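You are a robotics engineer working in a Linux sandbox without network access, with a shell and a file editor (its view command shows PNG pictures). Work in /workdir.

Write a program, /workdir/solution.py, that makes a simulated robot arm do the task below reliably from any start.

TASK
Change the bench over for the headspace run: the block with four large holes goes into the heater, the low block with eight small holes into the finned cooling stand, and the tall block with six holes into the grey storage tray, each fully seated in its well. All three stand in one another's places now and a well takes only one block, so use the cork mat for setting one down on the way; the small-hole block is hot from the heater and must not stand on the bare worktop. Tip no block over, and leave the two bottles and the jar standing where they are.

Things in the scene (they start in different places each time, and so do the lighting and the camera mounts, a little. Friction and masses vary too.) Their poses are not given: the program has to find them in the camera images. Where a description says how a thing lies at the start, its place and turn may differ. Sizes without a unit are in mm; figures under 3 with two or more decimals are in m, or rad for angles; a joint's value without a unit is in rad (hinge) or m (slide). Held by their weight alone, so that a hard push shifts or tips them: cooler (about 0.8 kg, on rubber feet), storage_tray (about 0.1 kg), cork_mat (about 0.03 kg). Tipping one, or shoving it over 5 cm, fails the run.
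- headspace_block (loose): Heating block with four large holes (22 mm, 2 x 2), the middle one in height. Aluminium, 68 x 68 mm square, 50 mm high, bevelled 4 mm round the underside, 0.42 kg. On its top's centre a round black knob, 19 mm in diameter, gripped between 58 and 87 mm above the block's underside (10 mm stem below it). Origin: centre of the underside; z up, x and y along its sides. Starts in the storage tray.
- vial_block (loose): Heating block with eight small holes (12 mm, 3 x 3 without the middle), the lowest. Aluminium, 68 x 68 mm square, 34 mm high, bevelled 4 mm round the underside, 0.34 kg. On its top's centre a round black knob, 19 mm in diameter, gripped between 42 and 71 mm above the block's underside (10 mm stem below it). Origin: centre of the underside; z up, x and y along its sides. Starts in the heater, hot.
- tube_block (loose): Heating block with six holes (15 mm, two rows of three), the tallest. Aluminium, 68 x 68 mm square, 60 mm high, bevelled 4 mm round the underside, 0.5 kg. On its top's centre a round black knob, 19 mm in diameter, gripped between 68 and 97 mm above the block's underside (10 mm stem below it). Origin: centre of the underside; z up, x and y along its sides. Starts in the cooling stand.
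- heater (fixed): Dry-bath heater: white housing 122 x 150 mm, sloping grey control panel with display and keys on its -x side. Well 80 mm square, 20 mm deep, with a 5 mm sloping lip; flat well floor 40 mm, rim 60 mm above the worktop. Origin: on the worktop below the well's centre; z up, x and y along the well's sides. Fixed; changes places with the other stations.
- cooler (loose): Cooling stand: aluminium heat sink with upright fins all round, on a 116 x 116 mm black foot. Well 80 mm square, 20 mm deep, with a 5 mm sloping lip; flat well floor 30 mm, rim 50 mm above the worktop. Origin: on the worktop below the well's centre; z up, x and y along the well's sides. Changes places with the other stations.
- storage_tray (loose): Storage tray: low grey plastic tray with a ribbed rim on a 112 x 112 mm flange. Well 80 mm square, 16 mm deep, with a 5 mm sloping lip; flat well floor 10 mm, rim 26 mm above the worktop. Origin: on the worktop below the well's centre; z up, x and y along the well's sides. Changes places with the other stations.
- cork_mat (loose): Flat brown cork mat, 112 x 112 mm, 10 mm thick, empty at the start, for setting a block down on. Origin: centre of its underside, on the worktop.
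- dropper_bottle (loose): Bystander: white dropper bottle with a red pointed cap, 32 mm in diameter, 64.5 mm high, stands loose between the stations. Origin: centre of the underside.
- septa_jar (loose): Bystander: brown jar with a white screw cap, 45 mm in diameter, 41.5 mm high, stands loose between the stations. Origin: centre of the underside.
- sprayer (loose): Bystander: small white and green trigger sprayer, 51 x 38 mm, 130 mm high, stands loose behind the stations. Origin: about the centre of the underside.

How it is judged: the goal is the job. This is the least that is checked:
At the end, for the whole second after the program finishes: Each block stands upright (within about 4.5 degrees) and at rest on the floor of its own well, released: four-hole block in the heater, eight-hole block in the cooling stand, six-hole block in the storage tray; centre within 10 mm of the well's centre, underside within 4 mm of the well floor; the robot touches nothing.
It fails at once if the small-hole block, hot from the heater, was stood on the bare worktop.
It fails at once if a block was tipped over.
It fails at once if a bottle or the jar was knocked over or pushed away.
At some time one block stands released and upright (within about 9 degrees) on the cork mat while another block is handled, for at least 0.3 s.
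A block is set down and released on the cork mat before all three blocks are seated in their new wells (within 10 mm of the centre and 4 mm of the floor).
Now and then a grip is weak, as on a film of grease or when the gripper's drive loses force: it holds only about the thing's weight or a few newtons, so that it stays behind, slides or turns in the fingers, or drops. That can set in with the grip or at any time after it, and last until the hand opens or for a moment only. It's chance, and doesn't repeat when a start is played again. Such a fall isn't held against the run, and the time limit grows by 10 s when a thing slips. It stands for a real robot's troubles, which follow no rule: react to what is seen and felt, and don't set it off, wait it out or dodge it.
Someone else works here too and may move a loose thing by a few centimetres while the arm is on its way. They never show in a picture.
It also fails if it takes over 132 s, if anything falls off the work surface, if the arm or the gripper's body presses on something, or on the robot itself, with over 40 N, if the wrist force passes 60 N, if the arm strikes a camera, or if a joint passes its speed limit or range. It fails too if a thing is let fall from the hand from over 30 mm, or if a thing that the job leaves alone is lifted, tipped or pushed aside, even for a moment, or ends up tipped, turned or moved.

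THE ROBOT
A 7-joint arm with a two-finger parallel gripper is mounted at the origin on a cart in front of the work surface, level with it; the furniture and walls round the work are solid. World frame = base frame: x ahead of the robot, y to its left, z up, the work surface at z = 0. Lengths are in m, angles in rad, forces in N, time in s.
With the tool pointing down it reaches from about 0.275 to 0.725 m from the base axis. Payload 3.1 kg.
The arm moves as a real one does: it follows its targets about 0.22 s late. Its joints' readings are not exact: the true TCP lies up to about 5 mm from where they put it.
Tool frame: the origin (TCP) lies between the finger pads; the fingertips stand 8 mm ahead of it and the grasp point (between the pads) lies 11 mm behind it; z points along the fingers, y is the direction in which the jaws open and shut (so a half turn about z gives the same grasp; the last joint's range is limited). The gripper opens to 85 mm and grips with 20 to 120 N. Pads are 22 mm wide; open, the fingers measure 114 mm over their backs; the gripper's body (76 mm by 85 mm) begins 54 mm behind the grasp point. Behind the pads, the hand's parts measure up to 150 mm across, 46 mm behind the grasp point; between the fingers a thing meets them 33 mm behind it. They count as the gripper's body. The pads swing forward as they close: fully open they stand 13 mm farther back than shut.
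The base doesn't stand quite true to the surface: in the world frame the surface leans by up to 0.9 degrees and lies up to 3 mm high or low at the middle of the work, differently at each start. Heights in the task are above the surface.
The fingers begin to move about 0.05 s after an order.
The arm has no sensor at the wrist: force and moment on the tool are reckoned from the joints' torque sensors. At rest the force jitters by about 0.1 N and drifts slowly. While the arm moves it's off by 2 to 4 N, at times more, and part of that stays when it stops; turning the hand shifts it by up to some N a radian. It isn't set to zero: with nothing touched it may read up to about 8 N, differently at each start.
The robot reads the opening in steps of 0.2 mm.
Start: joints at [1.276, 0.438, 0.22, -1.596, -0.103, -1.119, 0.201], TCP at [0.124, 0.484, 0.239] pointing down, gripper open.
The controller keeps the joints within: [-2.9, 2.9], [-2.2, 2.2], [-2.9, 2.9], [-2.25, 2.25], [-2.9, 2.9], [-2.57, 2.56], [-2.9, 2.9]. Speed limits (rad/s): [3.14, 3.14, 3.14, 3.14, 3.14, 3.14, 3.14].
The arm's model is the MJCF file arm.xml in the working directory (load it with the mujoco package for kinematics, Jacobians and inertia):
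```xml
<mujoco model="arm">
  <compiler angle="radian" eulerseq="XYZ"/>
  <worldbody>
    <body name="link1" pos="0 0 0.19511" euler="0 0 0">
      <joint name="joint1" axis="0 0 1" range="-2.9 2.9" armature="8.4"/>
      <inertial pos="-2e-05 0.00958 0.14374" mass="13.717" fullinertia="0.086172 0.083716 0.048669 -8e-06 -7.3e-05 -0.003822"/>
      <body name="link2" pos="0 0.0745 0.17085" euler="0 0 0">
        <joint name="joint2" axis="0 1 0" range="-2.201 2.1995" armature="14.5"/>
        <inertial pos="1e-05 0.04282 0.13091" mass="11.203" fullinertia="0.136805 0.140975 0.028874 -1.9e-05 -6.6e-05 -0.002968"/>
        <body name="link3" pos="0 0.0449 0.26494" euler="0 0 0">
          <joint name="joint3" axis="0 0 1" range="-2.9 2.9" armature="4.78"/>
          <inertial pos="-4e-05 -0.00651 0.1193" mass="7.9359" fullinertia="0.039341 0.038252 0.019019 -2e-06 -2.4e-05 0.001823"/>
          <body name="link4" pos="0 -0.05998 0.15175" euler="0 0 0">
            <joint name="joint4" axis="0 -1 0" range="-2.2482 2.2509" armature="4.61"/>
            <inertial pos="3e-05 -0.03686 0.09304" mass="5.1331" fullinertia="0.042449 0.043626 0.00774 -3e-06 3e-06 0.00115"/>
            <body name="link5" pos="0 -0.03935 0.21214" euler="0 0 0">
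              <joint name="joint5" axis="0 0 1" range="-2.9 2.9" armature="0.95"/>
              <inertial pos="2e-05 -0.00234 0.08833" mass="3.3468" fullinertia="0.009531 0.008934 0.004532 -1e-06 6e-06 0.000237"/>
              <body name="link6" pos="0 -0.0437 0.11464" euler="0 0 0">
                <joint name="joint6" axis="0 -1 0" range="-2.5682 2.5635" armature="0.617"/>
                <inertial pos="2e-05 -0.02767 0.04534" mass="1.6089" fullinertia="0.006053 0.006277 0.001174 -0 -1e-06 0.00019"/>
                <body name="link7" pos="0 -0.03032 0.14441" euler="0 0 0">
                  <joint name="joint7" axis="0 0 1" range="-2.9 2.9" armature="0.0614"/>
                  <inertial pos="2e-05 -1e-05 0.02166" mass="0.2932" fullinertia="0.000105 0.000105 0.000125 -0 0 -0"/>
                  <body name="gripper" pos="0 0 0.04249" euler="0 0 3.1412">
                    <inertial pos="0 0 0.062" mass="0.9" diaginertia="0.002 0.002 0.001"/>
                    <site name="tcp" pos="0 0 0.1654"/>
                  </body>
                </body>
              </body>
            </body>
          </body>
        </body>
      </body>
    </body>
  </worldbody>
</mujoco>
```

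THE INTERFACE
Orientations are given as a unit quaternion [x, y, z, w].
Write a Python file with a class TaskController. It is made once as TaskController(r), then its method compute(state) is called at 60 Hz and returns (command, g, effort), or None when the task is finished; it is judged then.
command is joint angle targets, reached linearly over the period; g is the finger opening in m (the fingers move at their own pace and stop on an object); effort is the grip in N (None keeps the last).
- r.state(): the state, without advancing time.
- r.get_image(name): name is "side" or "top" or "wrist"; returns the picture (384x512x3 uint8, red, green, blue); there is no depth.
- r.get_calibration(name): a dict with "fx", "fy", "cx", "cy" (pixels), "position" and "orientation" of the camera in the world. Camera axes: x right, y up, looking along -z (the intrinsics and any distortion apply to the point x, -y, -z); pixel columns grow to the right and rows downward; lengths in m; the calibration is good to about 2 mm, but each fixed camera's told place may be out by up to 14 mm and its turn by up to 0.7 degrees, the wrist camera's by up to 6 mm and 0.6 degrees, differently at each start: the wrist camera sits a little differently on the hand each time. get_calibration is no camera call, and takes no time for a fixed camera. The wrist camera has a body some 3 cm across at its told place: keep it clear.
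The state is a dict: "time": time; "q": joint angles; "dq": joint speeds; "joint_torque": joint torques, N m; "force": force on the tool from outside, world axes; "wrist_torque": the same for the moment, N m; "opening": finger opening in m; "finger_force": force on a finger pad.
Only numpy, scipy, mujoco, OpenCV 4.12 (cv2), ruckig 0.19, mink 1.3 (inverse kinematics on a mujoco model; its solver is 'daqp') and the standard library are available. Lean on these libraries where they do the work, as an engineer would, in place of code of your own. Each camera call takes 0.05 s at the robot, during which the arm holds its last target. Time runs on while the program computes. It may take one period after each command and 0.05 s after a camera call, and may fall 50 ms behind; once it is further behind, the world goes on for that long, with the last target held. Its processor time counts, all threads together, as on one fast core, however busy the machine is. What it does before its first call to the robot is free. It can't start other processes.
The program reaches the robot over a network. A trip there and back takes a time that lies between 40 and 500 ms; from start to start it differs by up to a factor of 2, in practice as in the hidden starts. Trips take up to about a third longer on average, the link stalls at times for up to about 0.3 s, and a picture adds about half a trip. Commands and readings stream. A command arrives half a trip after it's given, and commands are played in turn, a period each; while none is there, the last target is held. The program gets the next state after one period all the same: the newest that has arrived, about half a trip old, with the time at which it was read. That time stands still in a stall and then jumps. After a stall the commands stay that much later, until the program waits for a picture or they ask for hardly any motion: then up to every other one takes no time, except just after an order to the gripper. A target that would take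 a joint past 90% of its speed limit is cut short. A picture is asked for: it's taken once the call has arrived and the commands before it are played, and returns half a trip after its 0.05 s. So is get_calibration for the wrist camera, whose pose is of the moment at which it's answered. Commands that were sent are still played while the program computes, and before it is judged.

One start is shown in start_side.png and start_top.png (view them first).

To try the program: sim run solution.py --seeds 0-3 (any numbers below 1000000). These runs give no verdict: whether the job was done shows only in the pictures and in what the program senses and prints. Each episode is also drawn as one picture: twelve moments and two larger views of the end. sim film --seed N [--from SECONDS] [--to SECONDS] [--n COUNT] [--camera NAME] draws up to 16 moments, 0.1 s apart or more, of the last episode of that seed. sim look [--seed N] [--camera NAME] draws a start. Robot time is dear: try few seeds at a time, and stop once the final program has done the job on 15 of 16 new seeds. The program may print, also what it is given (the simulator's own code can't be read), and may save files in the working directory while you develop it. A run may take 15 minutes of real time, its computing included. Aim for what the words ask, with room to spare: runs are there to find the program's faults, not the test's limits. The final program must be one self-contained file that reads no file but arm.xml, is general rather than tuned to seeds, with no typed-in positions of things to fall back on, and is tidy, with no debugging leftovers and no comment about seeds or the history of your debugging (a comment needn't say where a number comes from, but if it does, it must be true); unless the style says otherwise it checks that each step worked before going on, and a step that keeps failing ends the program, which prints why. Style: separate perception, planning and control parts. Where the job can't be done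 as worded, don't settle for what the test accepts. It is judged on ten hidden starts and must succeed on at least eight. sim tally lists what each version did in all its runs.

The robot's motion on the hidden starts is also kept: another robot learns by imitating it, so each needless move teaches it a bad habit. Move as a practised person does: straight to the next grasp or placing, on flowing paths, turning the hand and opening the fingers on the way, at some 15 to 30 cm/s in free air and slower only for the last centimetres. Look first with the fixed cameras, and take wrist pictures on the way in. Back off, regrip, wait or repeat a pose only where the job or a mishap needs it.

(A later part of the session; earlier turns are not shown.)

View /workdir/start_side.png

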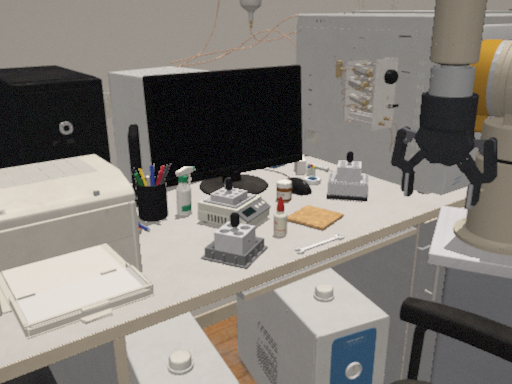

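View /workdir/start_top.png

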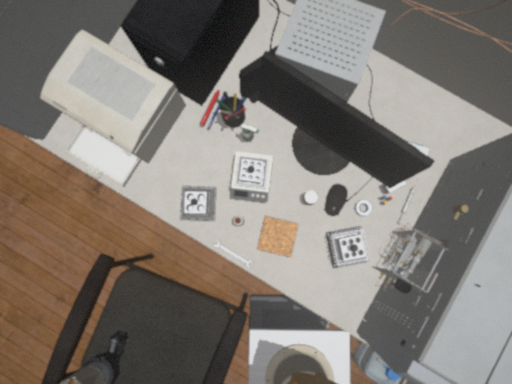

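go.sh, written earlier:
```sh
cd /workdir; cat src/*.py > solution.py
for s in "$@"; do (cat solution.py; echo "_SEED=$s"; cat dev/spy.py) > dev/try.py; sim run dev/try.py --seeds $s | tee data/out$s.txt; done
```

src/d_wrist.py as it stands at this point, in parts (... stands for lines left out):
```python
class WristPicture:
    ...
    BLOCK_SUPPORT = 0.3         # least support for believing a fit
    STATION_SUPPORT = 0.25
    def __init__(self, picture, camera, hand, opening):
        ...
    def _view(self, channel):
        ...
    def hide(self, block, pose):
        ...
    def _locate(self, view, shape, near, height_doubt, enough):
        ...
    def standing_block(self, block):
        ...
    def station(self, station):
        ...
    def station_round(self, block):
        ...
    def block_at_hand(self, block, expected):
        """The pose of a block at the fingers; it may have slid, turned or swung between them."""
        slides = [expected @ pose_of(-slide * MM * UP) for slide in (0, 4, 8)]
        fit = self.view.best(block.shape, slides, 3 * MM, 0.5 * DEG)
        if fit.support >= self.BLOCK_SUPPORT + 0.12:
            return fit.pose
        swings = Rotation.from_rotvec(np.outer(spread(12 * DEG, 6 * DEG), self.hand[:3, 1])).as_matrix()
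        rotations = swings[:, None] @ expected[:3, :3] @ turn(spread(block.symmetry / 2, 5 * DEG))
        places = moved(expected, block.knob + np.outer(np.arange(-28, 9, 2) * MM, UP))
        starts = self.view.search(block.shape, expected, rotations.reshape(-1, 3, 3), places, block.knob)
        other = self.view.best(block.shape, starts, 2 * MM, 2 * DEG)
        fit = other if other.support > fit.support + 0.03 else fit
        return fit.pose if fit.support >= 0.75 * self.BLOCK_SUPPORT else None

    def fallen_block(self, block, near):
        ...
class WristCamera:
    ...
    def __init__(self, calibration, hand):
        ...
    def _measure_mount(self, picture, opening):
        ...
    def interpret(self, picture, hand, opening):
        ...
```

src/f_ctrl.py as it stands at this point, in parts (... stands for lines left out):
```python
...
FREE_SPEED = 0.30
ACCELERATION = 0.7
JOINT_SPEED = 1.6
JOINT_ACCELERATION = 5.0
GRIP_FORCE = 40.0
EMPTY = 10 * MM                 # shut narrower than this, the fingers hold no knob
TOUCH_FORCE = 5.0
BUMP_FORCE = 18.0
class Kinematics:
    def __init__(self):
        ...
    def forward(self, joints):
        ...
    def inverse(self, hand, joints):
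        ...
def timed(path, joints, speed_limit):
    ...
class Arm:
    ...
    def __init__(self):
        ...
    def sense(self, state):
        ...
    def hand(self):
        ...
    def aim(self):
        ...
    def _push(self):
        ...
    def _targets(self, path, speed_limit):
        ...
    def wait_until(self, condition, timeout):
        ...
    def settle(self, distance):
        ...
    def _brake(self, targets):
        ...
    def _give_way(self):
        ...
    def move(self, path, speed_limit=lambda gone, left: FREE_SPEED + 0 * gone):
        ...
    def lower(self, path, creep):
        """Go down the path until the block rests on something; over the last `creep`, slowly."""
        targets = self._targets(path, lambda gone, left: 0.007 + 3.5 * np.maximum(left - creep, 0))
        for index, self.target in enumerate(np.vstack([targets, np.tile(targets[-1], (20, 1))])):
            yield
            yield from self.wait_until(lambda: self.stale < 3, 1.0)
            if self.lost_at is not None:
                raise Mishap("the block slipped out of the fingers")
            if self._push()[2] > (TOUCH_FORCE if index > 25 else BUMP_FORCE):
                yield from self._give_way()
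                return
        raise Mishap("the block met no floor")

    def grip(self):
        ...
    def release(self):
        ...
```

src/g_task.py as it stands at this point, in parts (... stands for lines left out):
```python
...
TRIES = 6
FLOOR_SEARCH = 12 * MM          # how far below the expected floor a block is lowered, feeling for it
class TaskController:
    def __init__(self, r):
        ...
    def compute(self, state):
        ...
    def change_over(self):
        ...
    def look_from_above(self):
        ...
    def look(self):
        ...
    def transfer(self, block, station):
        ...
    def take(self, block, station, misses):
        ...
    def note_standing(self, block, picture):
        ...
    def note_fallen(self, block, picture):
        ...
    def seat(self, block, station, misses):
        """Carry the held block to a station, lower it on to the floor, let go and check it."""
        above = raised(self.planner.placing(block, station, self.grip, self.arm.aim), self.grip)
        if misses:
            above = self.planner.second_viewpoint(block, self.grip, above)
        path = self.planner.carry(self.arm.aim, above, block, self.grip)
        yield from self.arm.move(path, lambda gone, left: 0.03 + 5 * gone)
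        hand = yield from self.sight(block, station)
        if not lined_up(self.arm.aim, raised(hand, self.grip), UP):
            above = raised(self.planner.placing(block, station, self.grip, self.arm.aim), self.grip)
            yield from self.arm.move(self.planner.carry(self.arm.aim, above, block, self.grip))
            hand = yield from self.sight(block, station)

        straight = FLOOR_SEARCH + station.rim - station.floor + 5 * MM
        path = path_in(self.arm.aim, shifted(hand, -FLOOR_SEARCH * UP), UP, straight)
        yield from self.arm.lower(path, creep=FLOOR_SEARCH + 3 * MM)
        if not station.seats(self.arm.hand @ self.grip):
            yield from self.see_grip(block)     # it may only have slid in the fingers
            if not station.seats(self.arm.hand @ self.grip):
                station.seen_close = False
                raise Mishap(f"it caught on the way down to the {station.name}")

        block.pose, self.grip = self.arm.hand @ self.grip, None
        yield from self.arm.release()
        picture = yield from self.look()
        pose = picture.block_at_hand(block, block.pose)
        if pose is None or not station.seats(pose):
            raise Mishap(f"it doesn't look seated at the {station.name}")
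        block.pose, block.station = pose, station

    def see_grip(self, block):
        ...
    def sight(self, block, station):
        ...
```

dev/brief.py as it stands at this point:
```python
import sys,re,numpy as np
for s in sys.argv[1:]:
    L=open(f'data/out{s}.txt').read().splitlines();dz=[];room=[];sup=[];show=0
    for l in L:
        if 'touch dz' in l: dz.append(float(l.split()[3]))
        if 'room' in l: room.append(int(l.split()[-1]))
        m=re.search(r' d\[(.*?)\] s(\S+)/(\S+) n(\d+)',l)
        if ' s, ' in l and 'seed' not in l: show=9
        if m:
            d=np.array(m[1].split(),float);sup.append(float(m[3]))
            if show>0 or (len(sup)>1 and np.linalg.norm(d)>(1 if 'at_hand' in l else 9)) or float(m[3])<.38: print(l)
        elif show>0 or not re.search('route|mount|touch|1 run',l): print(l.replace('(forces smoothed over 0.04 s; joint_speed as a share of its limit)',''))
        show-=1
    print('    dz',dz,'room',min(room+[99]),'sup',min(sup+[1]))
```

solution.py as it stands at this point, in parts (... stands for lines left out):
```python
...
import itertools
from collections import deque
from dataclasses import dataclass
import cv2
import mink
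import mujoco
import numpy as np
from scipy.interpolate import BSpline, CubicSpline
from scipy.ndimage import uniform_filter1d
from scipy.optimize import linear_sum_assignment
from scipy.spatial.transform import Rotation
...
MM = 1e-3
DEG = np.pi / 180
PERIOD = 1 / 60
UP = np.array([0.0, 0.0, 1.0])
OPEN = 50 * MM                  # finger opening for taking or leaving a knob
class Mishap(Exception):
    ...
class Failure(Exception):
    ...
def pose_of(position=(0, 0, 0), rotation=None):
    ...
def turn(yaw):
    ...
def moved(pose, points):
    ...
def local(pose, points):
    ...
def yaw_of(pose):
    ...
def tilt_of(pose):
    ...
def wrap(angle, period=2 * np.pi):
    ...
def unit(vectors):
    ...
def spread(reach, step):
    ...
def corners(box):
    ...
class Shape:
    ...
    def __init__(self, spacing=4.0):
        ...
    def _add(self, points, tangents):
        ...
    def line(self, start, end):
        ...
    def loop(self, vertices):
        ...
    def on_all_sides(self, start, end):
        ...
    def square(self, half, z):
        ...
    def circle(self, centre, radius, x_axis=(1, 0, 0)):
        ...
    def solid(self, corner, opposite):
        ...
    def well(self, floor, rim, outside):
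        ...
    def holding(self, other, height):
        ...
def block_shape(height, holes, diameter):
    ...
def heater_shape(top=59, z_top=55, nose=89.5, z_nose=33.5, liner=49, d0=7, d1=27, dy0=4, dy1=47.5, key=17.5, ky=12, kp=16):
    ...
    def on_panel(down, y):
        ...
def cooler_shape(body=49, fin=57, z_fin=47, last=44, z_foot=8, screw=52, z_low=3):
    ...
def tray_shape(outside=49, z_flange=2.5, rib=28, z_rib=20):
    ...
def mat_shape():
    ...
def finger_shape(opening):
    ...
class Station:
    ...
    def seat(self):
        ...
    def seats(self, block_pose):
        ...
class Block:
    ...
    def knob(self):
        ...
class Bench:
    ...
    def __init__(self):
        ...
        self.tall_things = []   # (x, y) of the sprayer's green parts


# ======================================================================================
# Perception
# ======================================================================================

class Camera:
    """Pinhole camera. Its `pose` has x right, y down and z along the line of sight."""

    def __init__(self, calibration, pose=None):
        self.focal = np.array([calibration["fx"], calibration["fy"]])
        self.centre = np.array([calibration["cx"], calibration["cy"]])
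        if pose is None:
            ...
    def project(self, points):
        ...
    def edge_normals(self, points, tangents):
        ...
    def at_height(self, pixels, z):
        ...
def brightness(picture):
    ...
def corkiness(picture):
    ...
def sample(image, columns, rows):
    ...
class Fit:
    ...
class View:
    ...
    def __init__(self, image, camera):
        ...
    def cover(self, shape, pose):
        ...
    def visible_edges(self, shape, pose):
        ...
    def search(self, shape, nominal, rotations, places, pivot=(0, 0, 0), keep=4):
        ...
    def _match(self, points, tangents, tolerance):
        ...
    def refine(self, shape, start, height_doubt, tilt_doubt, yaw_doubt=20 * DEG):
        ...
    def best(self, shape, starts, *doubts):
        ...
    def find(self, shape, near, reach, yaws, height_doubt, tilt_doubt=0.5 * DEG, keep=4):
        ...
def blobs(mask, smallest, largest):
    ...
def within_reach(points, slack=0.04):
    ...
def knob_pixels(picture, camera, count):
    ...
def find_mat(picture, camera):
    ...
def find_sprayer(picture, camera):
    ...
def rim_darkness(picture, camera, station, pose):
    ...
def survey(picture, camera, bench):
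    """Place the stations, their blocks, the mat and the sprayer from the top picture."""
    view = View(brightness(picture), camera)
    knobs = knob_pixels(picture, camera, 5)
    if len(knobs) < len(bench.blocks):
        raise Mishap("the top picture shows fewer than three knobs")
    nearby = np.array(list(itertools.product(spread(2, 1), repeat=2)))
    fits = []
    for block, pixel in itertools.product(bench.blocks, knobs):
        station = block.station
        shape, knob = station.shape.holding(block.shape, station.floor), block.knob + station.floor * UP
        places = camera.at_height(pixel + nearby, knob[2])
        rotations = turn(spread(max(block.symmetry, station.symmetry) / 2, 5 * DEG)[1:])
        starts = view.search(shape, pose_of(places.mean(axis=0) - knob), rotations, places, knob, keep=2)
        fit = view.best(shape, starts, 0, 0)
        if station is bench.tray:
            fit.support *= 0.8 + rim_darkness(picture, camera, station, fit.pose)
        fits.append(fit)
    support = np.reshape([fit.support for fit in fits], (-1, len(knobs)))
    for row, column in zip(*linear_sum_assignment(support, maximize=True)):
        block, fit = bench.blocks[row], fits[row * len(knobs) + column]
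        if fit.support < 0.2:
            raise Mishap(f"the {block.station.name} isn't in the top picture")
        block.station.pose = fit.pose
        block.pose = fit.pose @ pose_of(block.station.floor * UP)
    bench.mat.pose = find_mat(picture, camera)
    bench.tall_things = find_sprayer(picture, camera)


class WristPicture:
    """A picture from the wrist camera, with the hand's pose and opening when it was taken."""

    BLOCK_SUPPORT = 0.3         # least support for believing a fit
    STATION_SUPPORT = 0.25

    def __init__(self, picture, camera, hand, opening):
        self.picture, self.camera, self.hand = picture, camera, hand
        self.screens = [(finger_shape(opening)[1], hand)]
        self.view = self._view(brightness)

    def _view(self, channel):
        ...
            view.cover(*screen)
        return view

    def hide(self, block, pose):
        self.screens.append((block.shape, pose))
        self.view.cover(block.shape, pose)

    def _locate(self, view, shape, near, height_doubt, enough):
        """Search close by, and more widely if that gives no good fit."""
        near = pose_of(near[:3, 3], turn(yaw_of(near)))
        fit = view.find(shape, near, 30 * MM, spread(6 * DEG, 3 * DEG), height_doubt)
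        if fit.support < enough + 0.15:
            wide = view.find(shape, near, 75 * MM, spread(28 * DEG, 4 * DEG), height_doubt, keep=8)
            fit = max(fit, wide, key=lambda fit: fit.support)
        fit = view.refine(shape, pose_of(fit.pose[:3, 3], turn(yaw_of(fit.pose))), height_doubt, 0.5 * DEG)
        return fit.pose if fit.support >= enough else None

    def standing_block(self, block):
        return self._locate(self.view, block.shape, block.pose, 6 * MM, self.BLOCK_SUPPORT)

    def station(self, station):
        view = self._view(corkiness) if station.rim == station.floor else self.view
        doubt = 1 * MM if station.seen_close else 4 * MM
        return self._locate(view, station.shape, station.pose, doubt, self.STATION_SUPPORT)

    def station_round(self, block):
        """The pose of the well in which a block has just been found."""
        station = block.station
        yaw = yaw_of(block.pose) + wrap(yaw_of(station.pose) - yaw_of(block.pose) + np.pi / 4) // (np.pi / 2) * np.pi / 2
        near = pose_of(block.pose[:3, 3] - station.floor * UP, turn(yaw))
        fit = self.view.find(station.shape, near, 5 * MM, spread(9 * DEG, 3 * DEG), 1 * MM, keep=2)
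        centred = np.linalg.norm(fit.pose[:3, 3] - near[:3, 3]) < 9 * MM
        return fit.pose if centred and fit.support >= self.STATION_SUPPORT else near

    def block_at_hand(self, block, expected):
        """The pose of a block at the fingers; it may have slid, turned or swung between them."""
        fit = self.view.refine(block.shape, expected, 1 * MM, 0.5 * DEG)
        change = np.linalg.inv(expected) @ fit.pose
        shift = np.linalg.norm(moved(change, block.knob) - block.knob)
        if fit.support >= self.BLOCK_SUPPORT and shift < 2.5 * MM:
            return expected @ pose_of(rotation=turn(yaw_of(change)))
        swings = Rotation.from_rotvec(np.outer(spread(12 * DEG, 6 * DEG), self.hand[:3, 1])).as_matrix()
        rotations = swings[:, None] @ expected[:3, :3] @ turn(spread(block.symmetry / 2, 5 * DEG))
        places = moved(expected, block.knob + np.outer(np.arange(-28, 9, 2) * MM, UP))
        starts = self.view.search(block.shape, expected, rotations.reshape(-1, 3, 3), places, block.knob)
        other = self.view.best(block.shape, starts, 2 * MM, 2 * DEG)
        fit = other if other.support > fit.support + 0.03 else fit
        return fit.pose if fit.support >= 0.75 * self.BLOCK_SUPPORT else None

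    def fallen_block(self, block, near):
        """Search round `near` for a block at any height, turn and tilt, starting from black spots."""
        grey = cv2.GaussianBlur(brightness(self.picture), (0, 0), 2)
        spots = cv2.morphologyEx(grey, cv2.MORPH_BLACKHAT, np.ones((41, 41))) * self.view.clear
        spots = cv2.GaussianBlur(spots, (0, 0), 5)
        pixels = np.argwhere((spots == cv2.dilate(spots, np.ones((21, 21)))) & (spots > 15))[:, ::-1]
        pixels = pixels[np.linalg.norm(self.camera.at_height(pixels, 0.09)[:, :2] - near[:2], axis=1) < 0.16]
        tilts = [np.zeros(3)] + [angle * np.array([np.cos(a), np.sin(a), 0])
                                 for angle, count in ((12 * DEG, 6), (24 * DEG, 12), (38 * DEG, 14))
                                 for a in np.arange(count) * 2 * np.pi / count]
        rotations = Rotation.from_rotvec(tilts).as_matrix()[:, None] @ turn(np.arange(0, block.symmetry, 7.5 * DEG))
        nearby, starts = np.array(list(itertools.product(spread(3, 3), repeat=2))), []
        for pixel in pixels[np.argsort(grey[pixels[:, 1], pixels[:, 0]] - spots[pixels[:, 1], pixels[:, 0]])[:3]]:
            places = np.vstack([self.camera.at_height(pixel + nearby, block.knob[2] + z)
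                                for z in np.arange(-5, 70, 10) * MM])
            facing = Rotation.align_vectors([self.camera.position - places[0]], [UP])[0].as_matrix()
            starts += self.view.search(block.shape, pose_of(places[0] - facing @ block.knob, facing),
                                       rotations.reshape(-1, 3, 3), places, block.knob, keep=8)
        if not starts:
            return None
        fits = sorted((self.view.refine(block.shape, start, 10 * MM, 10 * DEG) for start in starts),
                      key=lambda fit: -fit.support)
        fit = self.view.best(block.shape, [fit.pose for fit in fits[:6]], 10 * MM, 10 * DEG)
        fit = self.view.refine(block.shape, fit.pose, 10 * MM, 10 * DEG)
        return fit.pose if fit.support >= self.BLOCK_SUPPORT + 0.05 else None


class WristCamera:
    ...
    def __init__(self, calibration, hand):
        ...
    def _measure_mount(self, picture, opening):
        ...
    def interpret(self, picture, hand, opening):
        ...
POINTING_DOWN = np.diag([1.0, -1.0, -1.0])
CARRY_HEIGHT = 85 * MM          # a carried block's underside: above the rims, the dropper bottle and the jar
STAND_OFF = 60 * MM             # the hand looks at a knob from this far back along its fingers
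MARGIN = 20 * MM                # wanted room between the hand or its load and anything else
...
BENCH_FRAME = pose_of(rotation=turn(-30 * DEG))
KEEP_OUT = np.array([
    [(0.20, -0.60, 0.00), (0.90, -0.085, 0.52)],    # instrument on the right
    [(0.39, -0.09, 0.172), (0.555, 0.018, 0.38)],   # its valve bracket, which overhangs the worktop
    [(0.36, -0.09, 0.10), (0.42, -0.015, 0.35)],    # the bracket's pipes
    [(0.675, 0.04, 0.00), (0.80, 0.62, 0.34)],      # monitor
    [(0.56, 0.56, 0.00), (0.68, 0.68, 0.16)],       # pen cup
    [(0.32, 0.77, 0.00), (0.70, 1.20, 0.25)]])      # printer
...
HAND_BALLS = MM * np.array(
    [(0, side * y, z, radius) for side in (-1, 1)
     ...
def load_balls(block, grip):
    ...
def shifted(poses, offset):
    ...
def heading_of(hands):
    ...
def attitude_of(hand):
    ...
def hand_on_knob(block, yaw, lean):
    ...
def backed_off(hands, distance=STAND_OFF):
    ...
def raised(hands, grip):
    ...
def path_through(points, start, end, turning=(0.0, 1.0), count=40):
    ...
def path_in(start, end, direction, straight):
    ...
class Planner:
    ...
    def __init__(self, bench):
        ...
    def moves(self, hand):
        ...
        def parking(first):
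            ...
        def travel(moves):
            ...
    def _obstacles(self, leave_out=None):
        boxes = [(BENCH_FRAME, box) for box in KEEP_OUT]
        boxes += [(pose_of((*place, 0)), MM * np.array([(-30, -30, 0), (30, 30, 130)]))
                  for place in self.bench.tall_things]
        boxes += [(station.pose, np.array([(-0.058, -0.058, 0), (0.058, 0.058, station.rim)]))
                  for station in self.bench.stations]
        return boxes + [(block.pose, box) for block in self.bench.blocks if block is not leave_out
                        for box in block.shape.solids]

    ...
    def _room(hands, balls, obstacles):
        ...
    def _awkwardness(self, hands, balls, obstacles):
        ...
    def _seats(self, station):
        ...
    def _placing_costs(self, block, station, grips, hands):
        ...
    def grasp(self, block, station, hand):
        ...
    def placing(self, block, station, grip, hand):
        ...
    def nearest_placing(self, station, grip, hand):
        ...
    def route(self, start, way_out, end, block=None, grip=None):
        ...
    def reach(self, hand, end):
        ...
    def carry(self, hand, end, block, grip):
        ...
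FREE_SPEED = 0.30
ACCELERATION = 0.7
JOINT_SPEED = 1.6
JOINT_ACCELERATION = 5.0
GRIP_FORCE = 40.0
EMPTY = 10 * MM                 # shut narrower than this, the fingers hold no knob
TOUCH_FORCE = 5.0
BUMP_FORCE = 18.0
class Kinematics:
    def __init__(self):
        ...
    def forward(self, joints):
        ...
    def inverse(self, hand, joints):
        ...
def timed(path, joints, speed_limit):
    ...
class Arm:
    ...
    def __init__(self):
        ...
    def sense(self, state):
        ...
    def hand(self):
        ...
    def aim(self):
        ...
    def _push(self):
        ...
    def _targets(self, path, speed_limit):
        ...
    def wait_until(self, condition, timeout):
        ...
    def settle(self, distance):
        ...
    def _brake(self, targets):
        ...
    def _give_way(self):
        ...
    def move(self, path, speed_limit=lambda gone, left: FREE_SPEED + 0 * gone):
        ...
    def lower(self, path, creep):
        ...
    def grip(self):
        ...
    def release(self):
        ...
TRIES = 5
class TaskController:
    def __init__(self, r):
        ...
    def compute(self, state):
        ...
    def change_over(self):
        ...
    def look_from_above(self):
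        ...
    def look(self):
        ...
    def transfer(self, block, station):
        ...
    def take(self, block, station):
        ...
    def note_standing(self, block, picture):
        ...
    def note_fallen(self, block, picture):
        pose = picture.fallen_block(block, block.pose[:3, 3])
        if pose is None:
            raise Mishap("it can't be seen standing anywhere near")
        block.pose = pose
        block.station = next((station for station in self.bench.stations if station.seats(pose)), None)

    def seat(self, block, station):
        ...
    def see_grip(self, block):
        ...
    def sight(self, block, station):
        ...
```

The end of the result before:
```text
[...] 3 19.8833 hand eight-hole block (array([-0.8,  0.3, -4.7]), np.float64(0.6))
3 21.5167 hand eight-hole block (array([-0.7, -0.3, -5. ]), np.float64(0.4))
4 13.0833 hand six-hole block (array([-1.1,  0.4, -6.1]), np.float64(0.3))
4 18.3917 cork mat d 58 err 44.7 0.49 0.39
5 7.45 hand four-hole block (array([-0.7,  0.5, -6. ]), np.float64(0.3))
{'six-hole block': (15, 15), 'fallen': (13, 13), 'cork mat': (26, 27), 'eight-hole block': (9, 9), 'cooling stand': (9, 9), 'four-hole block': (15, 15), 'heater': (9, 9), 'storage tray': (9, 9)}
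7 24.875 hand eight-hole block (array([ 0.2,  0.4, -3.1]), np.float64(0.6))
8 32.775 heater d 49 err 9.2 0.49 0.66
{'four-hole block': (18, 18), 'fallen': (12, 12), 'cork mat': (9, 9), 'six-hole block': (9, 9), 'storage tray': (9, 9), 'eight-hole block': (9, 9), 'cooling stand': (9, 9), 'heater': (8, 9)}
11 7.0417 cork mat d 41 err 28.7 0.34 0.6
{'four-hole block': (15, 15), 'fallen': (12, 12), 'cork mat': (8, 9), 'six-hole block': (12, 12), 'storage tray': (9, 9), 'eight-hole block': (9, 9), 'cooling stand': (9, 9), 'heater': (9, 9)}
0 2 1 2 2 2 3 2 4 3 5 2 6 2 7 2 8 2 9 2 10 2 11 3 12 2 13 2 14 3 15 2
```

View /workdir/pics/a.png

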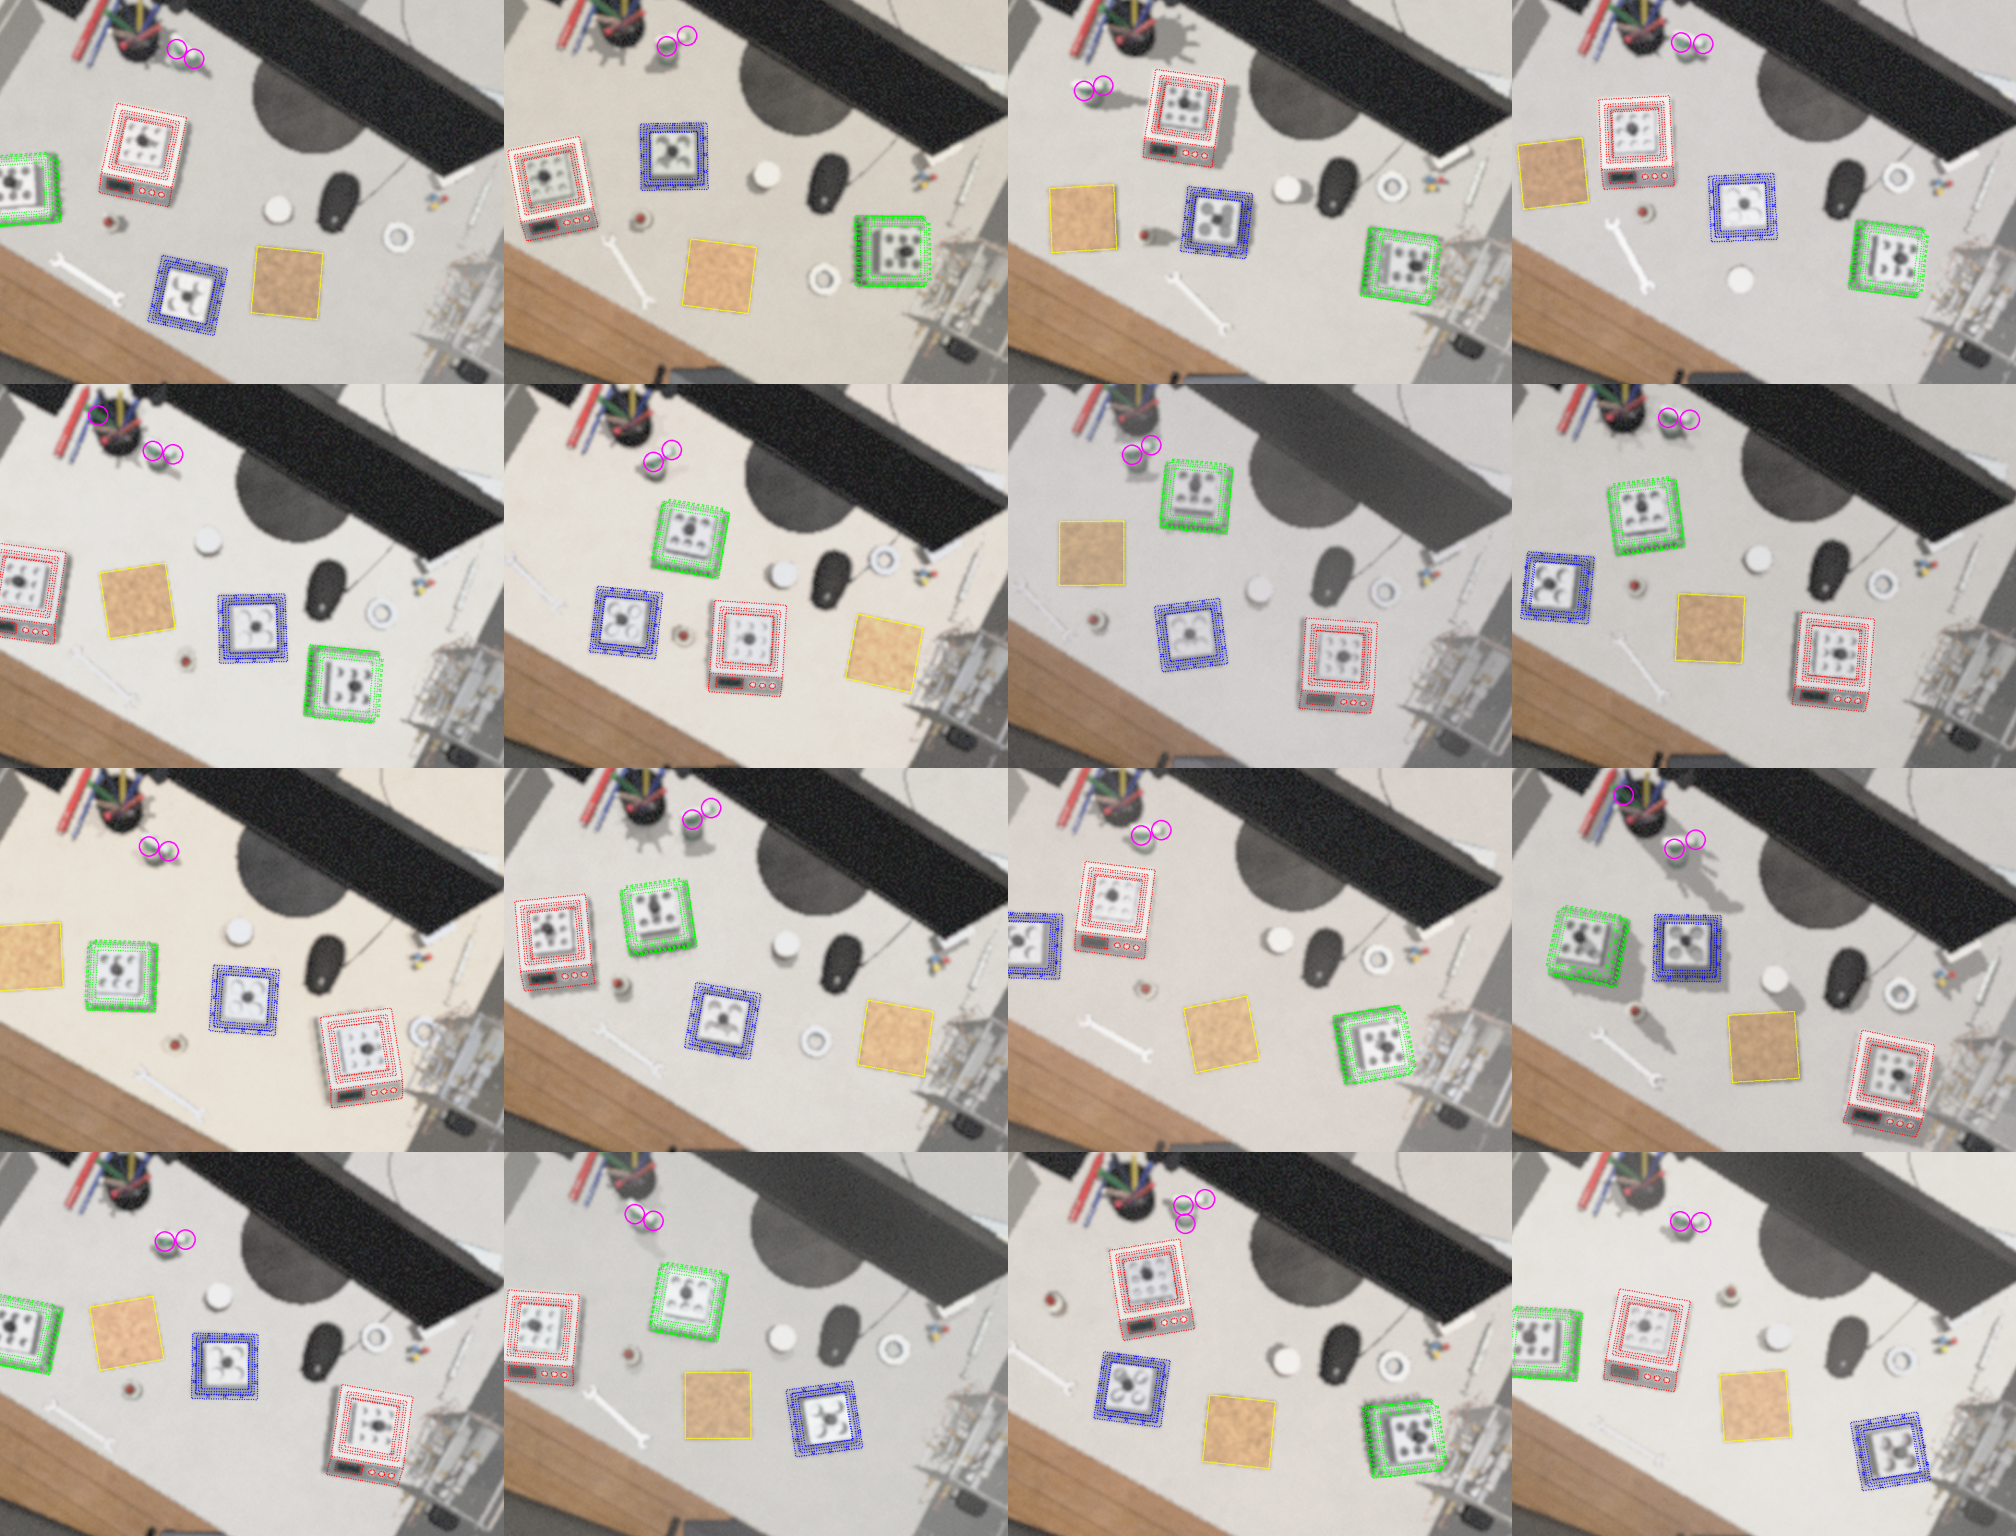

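```bash
cd /workdir; python - <<'E'
exec(open('dev/ed.py').read())
ed('e_plan.py','(-30, -30, 0), (30, 30, 130)','(-22, -22, 0), (22, 22, 132)')
ed('d_wrist.py','''height_doubt, enough):
        """Search close by, and more widely if that gives no good fit."""''','''height_doubt, leeway, sure):
        """Search close by, and more widely unless that gives a `sure` fit within `leeway` of `near`."""''',
'if fit.support < enough + 0.15:','if fit.support < sure or np.linalg.norm((fit.pose - near)[:2, 3]) > leeway:',
'fit.support >= enough','fit.support >= LEAST_SUPPORT',
'6 * MM, self.BLOCK_SUPPORT)','6 * MM, leeway=28 * MM, sure=GOOD_SUPPORT)',
'''        view = self._view(corkiness) if station.rim == station.floor else self.view
        doubt = 1 * MM if station.seen_close else 4 * MM
        return self._locate(view, station.shape, station.pose, doubt, self.STATION_SUPPORT)
''','''        if station.rim == station.floor:
            return self._locate(self._view(corkiness), station.shape, station.pose, 4 * MM, leeway=20 * MM, sure=0.68)
        doubt = 1 * MM if station.seen_close else 4 * MM
        return self._locate(self.view, station.shape, station.pose, doubt, leeway=4 * MM, sure=GOOD_SUPPORT)
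''','''    BLOCK_SUPPORT = 0.3         # least support for believing a fit
    STATION_SUPPORT = 0.25

''','','self.STATION_SUPPORT','LEAST_SUPPORT','self.BLOCK_SUPPORT + 0.12','GOOD_SUPPORT','self.BLOCK_SUPPORT','LEAST_SUPPORT',
'def fallen_block(self, block, near):','def fallen_block(self, block, seats):',
'''"""Search round `near` for a block at any height, turn and tilt, starting from black spots."""
''','''"""Search for a block in the `seats` close by, and at any height, turn and tilt under black spots."""
        near = block.pose[:3, 3]
''','''        if not starts:
''','''        for seat in seats:
            if np.linalg.norm(seat[:2, 3] - near[:2]) < 0.08:
                places = moved(seat, list(itertools.product(spread(6 * MM, 2 * MM), spread(6 * MM, 2 * MM), [0])))
                starts += self.view.search(block.shape, seat, turn(np.arange(0, block.symmetry, 4 * DEG)), places)
        if not starts:
''','''        yaw = yaw_of(block.pose) + wrap(yaw_of(station.pose) - yaw_of(block.pose) + np.pi / 4) // (np.pi / 2) * np.pi / 2
''','''        yaw = yaw_of(station.pose) + wrap(yaw_of(block.pose) - yaw_of(station.pose), np.pi / 2)
''')
ed('b_fit.py','class Camera:','LEAST_SUPPORT = 0.3             # a fit with less support than this isn\'t believed\nGOOD_SUPPORT = 0.44             # with this much, there is no need to search further\n\n\nclass Camera:')
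ed('g_task.py','picture.fallen_block(block, block.pose[:3, 3])','picture.fallen_block(block, [station.seat for station in self.bench.stations])')
E
cat > dev/inj_move.py <<'E'

_rng=np.random.default_rng(_SEED);_seen=set()
def _off():
    a=_rng.uniform(0,7);return .042*np.array([np.cos(a),np.sin(a),0])
_TC2=TaskController
class TaskController(_TC2):
    def take(s,b,st,m):
        if ('t',b.name,st.name) not in _seen and b.station is not s.bench.heater:
            _seen.add(('t',b.name,st.name));o=_off();b.pose=shifted(b.pose,o);b.station.pose=shifted(b.station.pose,o)
        yield from _TC2.take(s,b,st,m)
    def seat(s,b,st,m):
        if st.name not in _seen and st is not s.bench.heater:
            _seen.add(st.name);st.pose=shifted(st.pose,.042*turn(heading_of(s.arm.aim))[:,0])
        yield from _TC2.seat(s,b,st,m)
E
cat > dev/inj_drop.py <<'E'

_TC2=TaskController
class TaskController(_TC2):
    n=0
    def compute(s,st):
        r=_TC2.compute(s,st)
        if s.grip is not None or s.n>_N: s.n+=1
        if r and _N<s.n<_N+9: r=(r[0],.024,r[2])
        return r
E
cat > dev/inj.sh <<'E'
cd /workdir; cat src/*.py > solution.py; (cat solution.py; echo "_SEED=$2;_N=${3:-0}"; cat dev/spy.py dev/inj_$1.py) > dev/try.py; sim run dev/try.py --seeds $2 > data/out$2.txt; python dev/brief.py $2
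E
bash dev/inj.sh move 13; bash dev/inj.sh drop 7 85
```

```text
seed 13: ran (45.2 s, 1.99 s of it while the program computed)
  peaks : {'wrist_N': 32.92, 'joint_speed': 0.45}
  printed:
    3.5 station_round four-hole block -> [425.8 -82.6   2.2] y6.7 t0.6 d[-54.3   5.3   2.2] s0.58/0.58 n3
    8.1 block_at_hand four-hole block -> [473.9 135.8  85. ] y-1.2 t0.3 d[-1.1 -0.8 -1.3] s0.50/0.50 n3
    8.1 station cork mat -> [450.9  93.5   0.1] y1.2 t0.0 d[-25.  -45.9   0.1] s0.00/0.61 n15
    14.2 standing_block six-hole block -> [626.4 140.   31.7] y-11.6 t0.3 d[-53.2   8.9   1.7] s0.09/0.52 n15
    14.2 station_round six-hole block -> [624.9 142.4   0.4] y-11.8 t0.7 d[-54.7  11.3   0.4] s0.50/0.50 n3
    19.0 block_at_hand six-hole block -> [442.4 -42.6  83.5] y6.5 t0.9 d[-0.4  0.2 -3.1] s0.50/0.50 n3
    19.0 station storage tray -> [424.7 -82.6   2.6] y6.9 t0.4 d[-15.7 -39.4   0.4] s0.06/0.47 n15
    23.2 block_at_hand six-hole block -> [427.1 -83.8  12.6] y6.8 t0.1 d[ 1.2 -0.6  0.9] s0.53/0.53 n3
    26.4 standing_block eight-hole block -> [581.  380.1  43.4] y-7.5 t0.1 d[-16.2  -6.4   3.4] s0.17/0.55 n6
    26.4 station_round eight-hole block -> [580.9 379.3   2.5] y-6.0 t0.6 d[-16.3  -7.2   2.5] s0.60/0.60 n3
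    30.0 block_at_hand eight-hole block -> [626.1 185.9  85.1] y-12.0 t0.7 d[-0.7 -0.1 -1. ] s0.55/0.55 n3
    30.0 station cooling stand -> None dNone s0.05/0.20 n15
    30.0 s, eight-hole block: the cooling stand can't be seen.
    30.0 route att [82.  -0.6] zmax 150 room 35
    31.4 block_at_hand eight-hole block -> [618.4 117.1  95.7] y-11.7 t0.7 d[0.  0.  0.3] s0.54/0.54 n3
    31.4 station cooling stand -> [624.8 142.1   0.4] y-11.7 t0.9 d[ -3.  -42.2   0.1] s0.12/0.44 n15
    33.7 touch dz 1.2 dxy [0.6 0.4]
    33.9 block_at_hand eight-hole block -> [625.3 141.4  30.7] y-11.8 t0.6 d[-0.2 -0.6 -0.9] s0.52/0.52 n3
    33.9 route att [81.9  0.2] zmax 154 room 35
    35.8 standing_block four-hole block -> [452.3  94.2  13. ] y1.7 t0.4 d[-34.9  24.3  -0.3] s0.08/0.56 n15
    35.8 route att [81.9  0.2] zmax 147 room 33
    40.5 block_at_hand four-hole block -> [576.  377.7  83.8] y-5.8 t0.8 d[-0.8 -0.5 -0.8] s0.45/0.45 n3
    Done: all three blocks are seated in their new wells.
seed 13 drawn, picture: /workdir/pics/film_35_13.png
    dz [-0.5, -1.4, 1.2, 0.4] room 22 sup 0.44
seed 7: ran (13.92 s, 2.15 s of it while the program computed)
  peaks : {'wrist_N': 6.41, 'joint_speed': 0.26}
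  printed:
    6.3 s, four-hole block: the block slipped out of the fingers.
    6.6 route att [77.4  0. ] zmax 168 room 36
       mount [ 0.9 -1.1 -1.5] 0.76
    7.5 fallen_block four-hole block -> None dNone s0.20/0.21 n35
    7.5 s, four-hole block: it can't be seen standing anywhere near.
    7.5 route att [77.4  0. ] zmax 206 room 39
       mount [ 0.9 -1.1 -1.4] 0.77
    8.8 fallen_block four-hole block -> None dNone s0.20/0.30 n35
    8.8 s, four-hole block: it can't be seen standing anywhere near.
    8.8 route att [77.4  0. ] zmax 246 room 77
    9.9 fallen_block four-hole block -> None dNone s0.31/0.31 n35
    9.9 s, four-hole block: it can't be seen standing anywhere near.
    9.9 route att [77.4  0. ] zmax 254 room 113
    10.9 fallen_block four-hole block -> None dNone s0.19/0.32 n35
    10.9 s, four-hole block: it can't be seen standing anywhere near.
    10.9 route att [77.4  0. ] zmax 254 room 113
    11.9 fallen_block four-hole block -> None dNone s0.31/0.31 n35
    11.9 s, four-hole block: it can't be seen standing anywhere near.
    Stopped: the four-hole block didn't get to the cork mat in 6 tries; last, it can't be seen standing anywhere near.
seed 7 drawn, picture: /workdir/pics/film_36_7.png
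1 run
    dz [] room 36 sup 0.54
```

View /workdir/pics/film_36_7.png

```bash
cd /workdir; cp data/run7.pkl data/drop7.pkl; python dev/plot.py 13
```

View /workdir/pics/b.png

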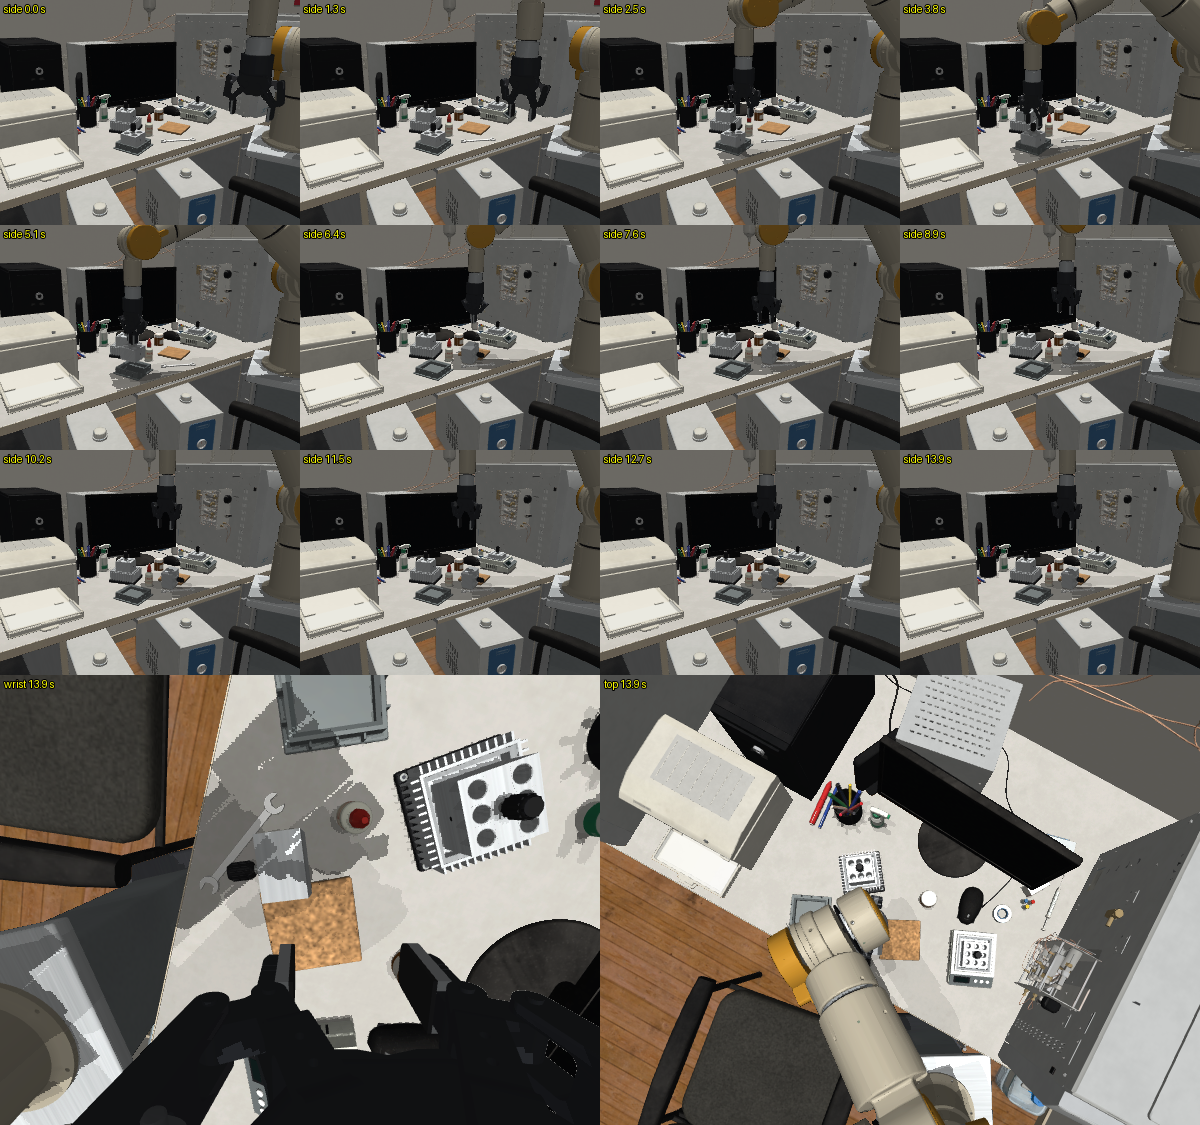

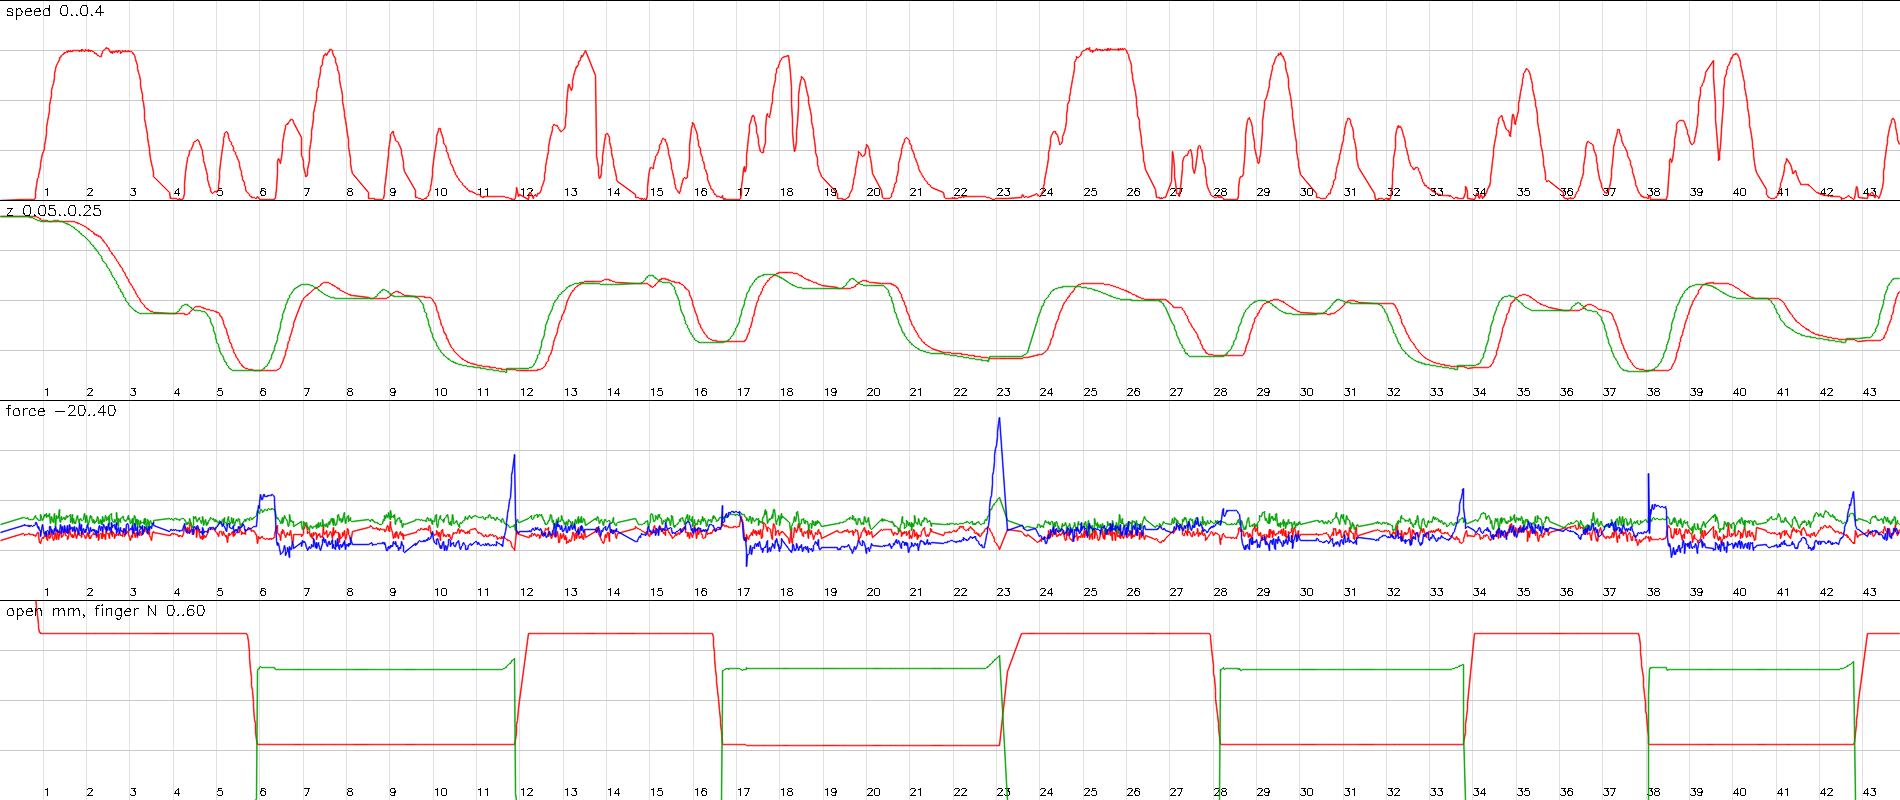

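```bash
cd /workdir; python - <<'E'
exec(open('dev/ed.py').read())
ed('f_ctrl.py','0.007 + 3.5 *','0.005 + 3.5 *')
ed('g_task.py','FLOOR_SEARCH + 3 * MM','FLOOR_SEARCH + 1.5 * MM')
E
sed -i "s/(1 if 'at_hand'/(3 if 'at_hand'/" dev/brief.py; S="$(seq 100 111)"; bash dev/go.sh $S >/dev/null; python dev/brief.py $S | grep -v -e printed -e drawn -e station_round
```

```text
seed 100: ran (36.42 s, 0.81 s of it while the program computed)
  peaks : {'wrist_N': 11.06, 'joint_speed': 0.41}
    Done: all three blocks are seated in their new wells.
    dz [-1.3, 1.1, 1.5, -1.7] room 17 sup 0.5
seed 101: ran (37.55 s, 0.82 s of it while the program computed)
  peaks : {'wrist_N': 12.26, 'joint_speed': 0.31}
    Done: all three blocks are seated in their new wells.
    dz [-0.8, 1.7, 1.0, -0.8] room 25 sup 0.49
seed 102: ran (37.82 s, 0.97 s of it while the program computed)
  peaks : {'wrist_N': 13.03, 'joint_speed': 0.44}
    16.4 block_at_hand six-hole block -> [568.6 336.5  78.1] y86.8 t0.5 d[ 0.1 -0.2 -7.8] s0.25/0.44 n3
    25.4 block_at_hand eight-hole block -> [ 395.4 -169.1   85.8] y-88.0 t1.2 d[-0.4 -0.  -0. ] s0.36/0.37 n7
    Done: all three blocks are seated in their new wells.
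    dz [-0.6, -1.2, 0.7, 1.0] room 17 sup 0.37
seed 103: ran (37.69 s, 1.02 s of it while the program computed)
  peaks : {'wrist_N': 10.14, 'joint_speed': 0.44}
    Done: all three blocks are seated in their new wells.
    dz [0.6, -0.4, 1.4, 0.8] room 21 sup 0.48
seed 104: ran (39.87 s, 1.48 s of it while the program computed)
  peaks : {'wrist_N': 10.38, 'joint_speed': 0.38}
    5.3 s, six-hole block: the block slipped out of the fingers.
    5.6 route att [75.3  0. ] zmax 183 room 33
       mount [-2.1 -1.2 -1. ] 0.78
    6.4 fallen_block six-hole block -> [456.8 133.5  32.1] y178.3 t0.6 d[-1.7 -1.4 -7.9] s0.40/0.58 n35
    8.4 route att [63.5 -0. ] zmax 176 room 36
    10.4 block_at_hand six-hole block -> [609.2 284.3  85.5] y166.7 t0.5 d[-0.2  0.6 -0.1] s0.50/0.50 n3
    10.4 station cork mat -> [614.  284.3   2.1] y-13.4 t0.0 d[ 1.2  0.6 -0.5] s0.76/0.76 n6
    12.6 touch dz 0.0 dxy [0.4 0.3]
    12.8 block_at_hand six-hole block -> [614.  284.6  11.8] y166.7 t0.4 d[-0.5 -0.1 -0.3] s0.49/0.49 n3
    Done: all three blocks are seated in their new wells.
    dz [0.0, 1.0, -0.2, -0.6] room 19 sup 0.42
seed 105: ran (35.92 s, 0.76 s of it while the program computed)
  peaks : {'wrist_N': 8.58, 'joint_speed': 0.4}
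    Done: all three blocks are seated in their new wells.
    dz [-0.7, 1.2, 0.3, -0.7] room 21 sup 0.47
seed 106: ran (37.73 s, 0.79 s of it while the program computed)
  peaks : {'wrist_N': 9.48, 'joint_speed': 0.38}
    7.6 station cork mat -> [598.1 353.6   5.9] y-17.1 t0.1 d[-5.5  7.9  5.6] s0.21/0.77 n6
    Done: all three blocks are seated in their new wells.
    dz [-1.3, 1.4, 0.2, -0.1] room 2 sup 0.5
seed 107: ran (36.21 s, 0.76 s of it while the program computed)
  peaks : {'wrist_N': 8.28, 'joint_speed': 0.41}
    Done: all three blocks are seated in their new wells.
    dz [0.3, 0.9, 1.2, -0.7] room 19 sup 0.5
seed 108: ran (34.36 s, 0.73 s of it while the program computed)
  peaks : {'wrist_N': 10.88, 'joint_speed': 0.39}
    14.5 block_at_hand six-hole block -> [522.5   5.9  82.1] y1.5 t1.2 d[-0.   1.2 -4.8] s0.53/0.53 n3
    Done: all three blocks are seated in their new wells.
    dz [0.1, -0.8, 2.1, 0.6] room 19 sup 0.5
seed 109: ran (36.0 s, 0.99 s of it while the program computed)
  peaks : {'wrist_N': 16.94, 'joint_speed': 0.44}
    Done: all three blocks are seated in their new wells.
    dz [-1.1, 2.4, 1.7, -0.1] room 23 sup 0.42
seed 110: ran (35.81 s, 0.72 s of it while the program computed)
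  peaks : {'wrist_N': 9.06, 'joint_speed': 0.41}
    Done: all three blocks are seated in their new wells.
    dz [-2.2, 1.5, 0.3, 1.0] room 19 sup 0.48
seed 111: ran (41.25 s, 1.39 s of it while the program computed)
  peaks : {'wrist_N': 20.78, 'joint_speed': 0.3}
    23.3 s, eight-hole block: the block slipped out of the fingers.
    23.6 route att [85.5  0. ] zmax 158 room 36
    24.5 fallen_block eight-hole block -> [ 419.4 -127.1   45.6] y3.3 t0.7 d[-1.9  1.1  5.6] s0.20/0.59 n35
    26.3 route att [93.6 -0.5] zmax 150 room 26
    28.0 block_at_hand eight-hole block -> [469.8  46.7  87.6] y10.8 t0.6 d[-0.7 -0.2  1.1] s0.49/0.49 n3
    28.0 station cooling stand -> [470.8  50.    3.2] y-79.3 t0.3 d[-0.1  0.  -0.1] s0.50/0.50 n6
    29.8 touch dz 2.8 dxy [ 0.3 -0.1]
    30.1 block_at_hand eight-hole block -> [472.7  48.9  34.7] y11.3 t0.4 d[ 1.4 -0.9 -1.3] s0.48/0.48 n3
    30.1 route att [93.4  0.2] zmax 155 room 35
    Done: all three blocks are seated in their new wells.
    dz [-2.3, -0.2, 2.8, 1.8] room 20 sup 0.43
```

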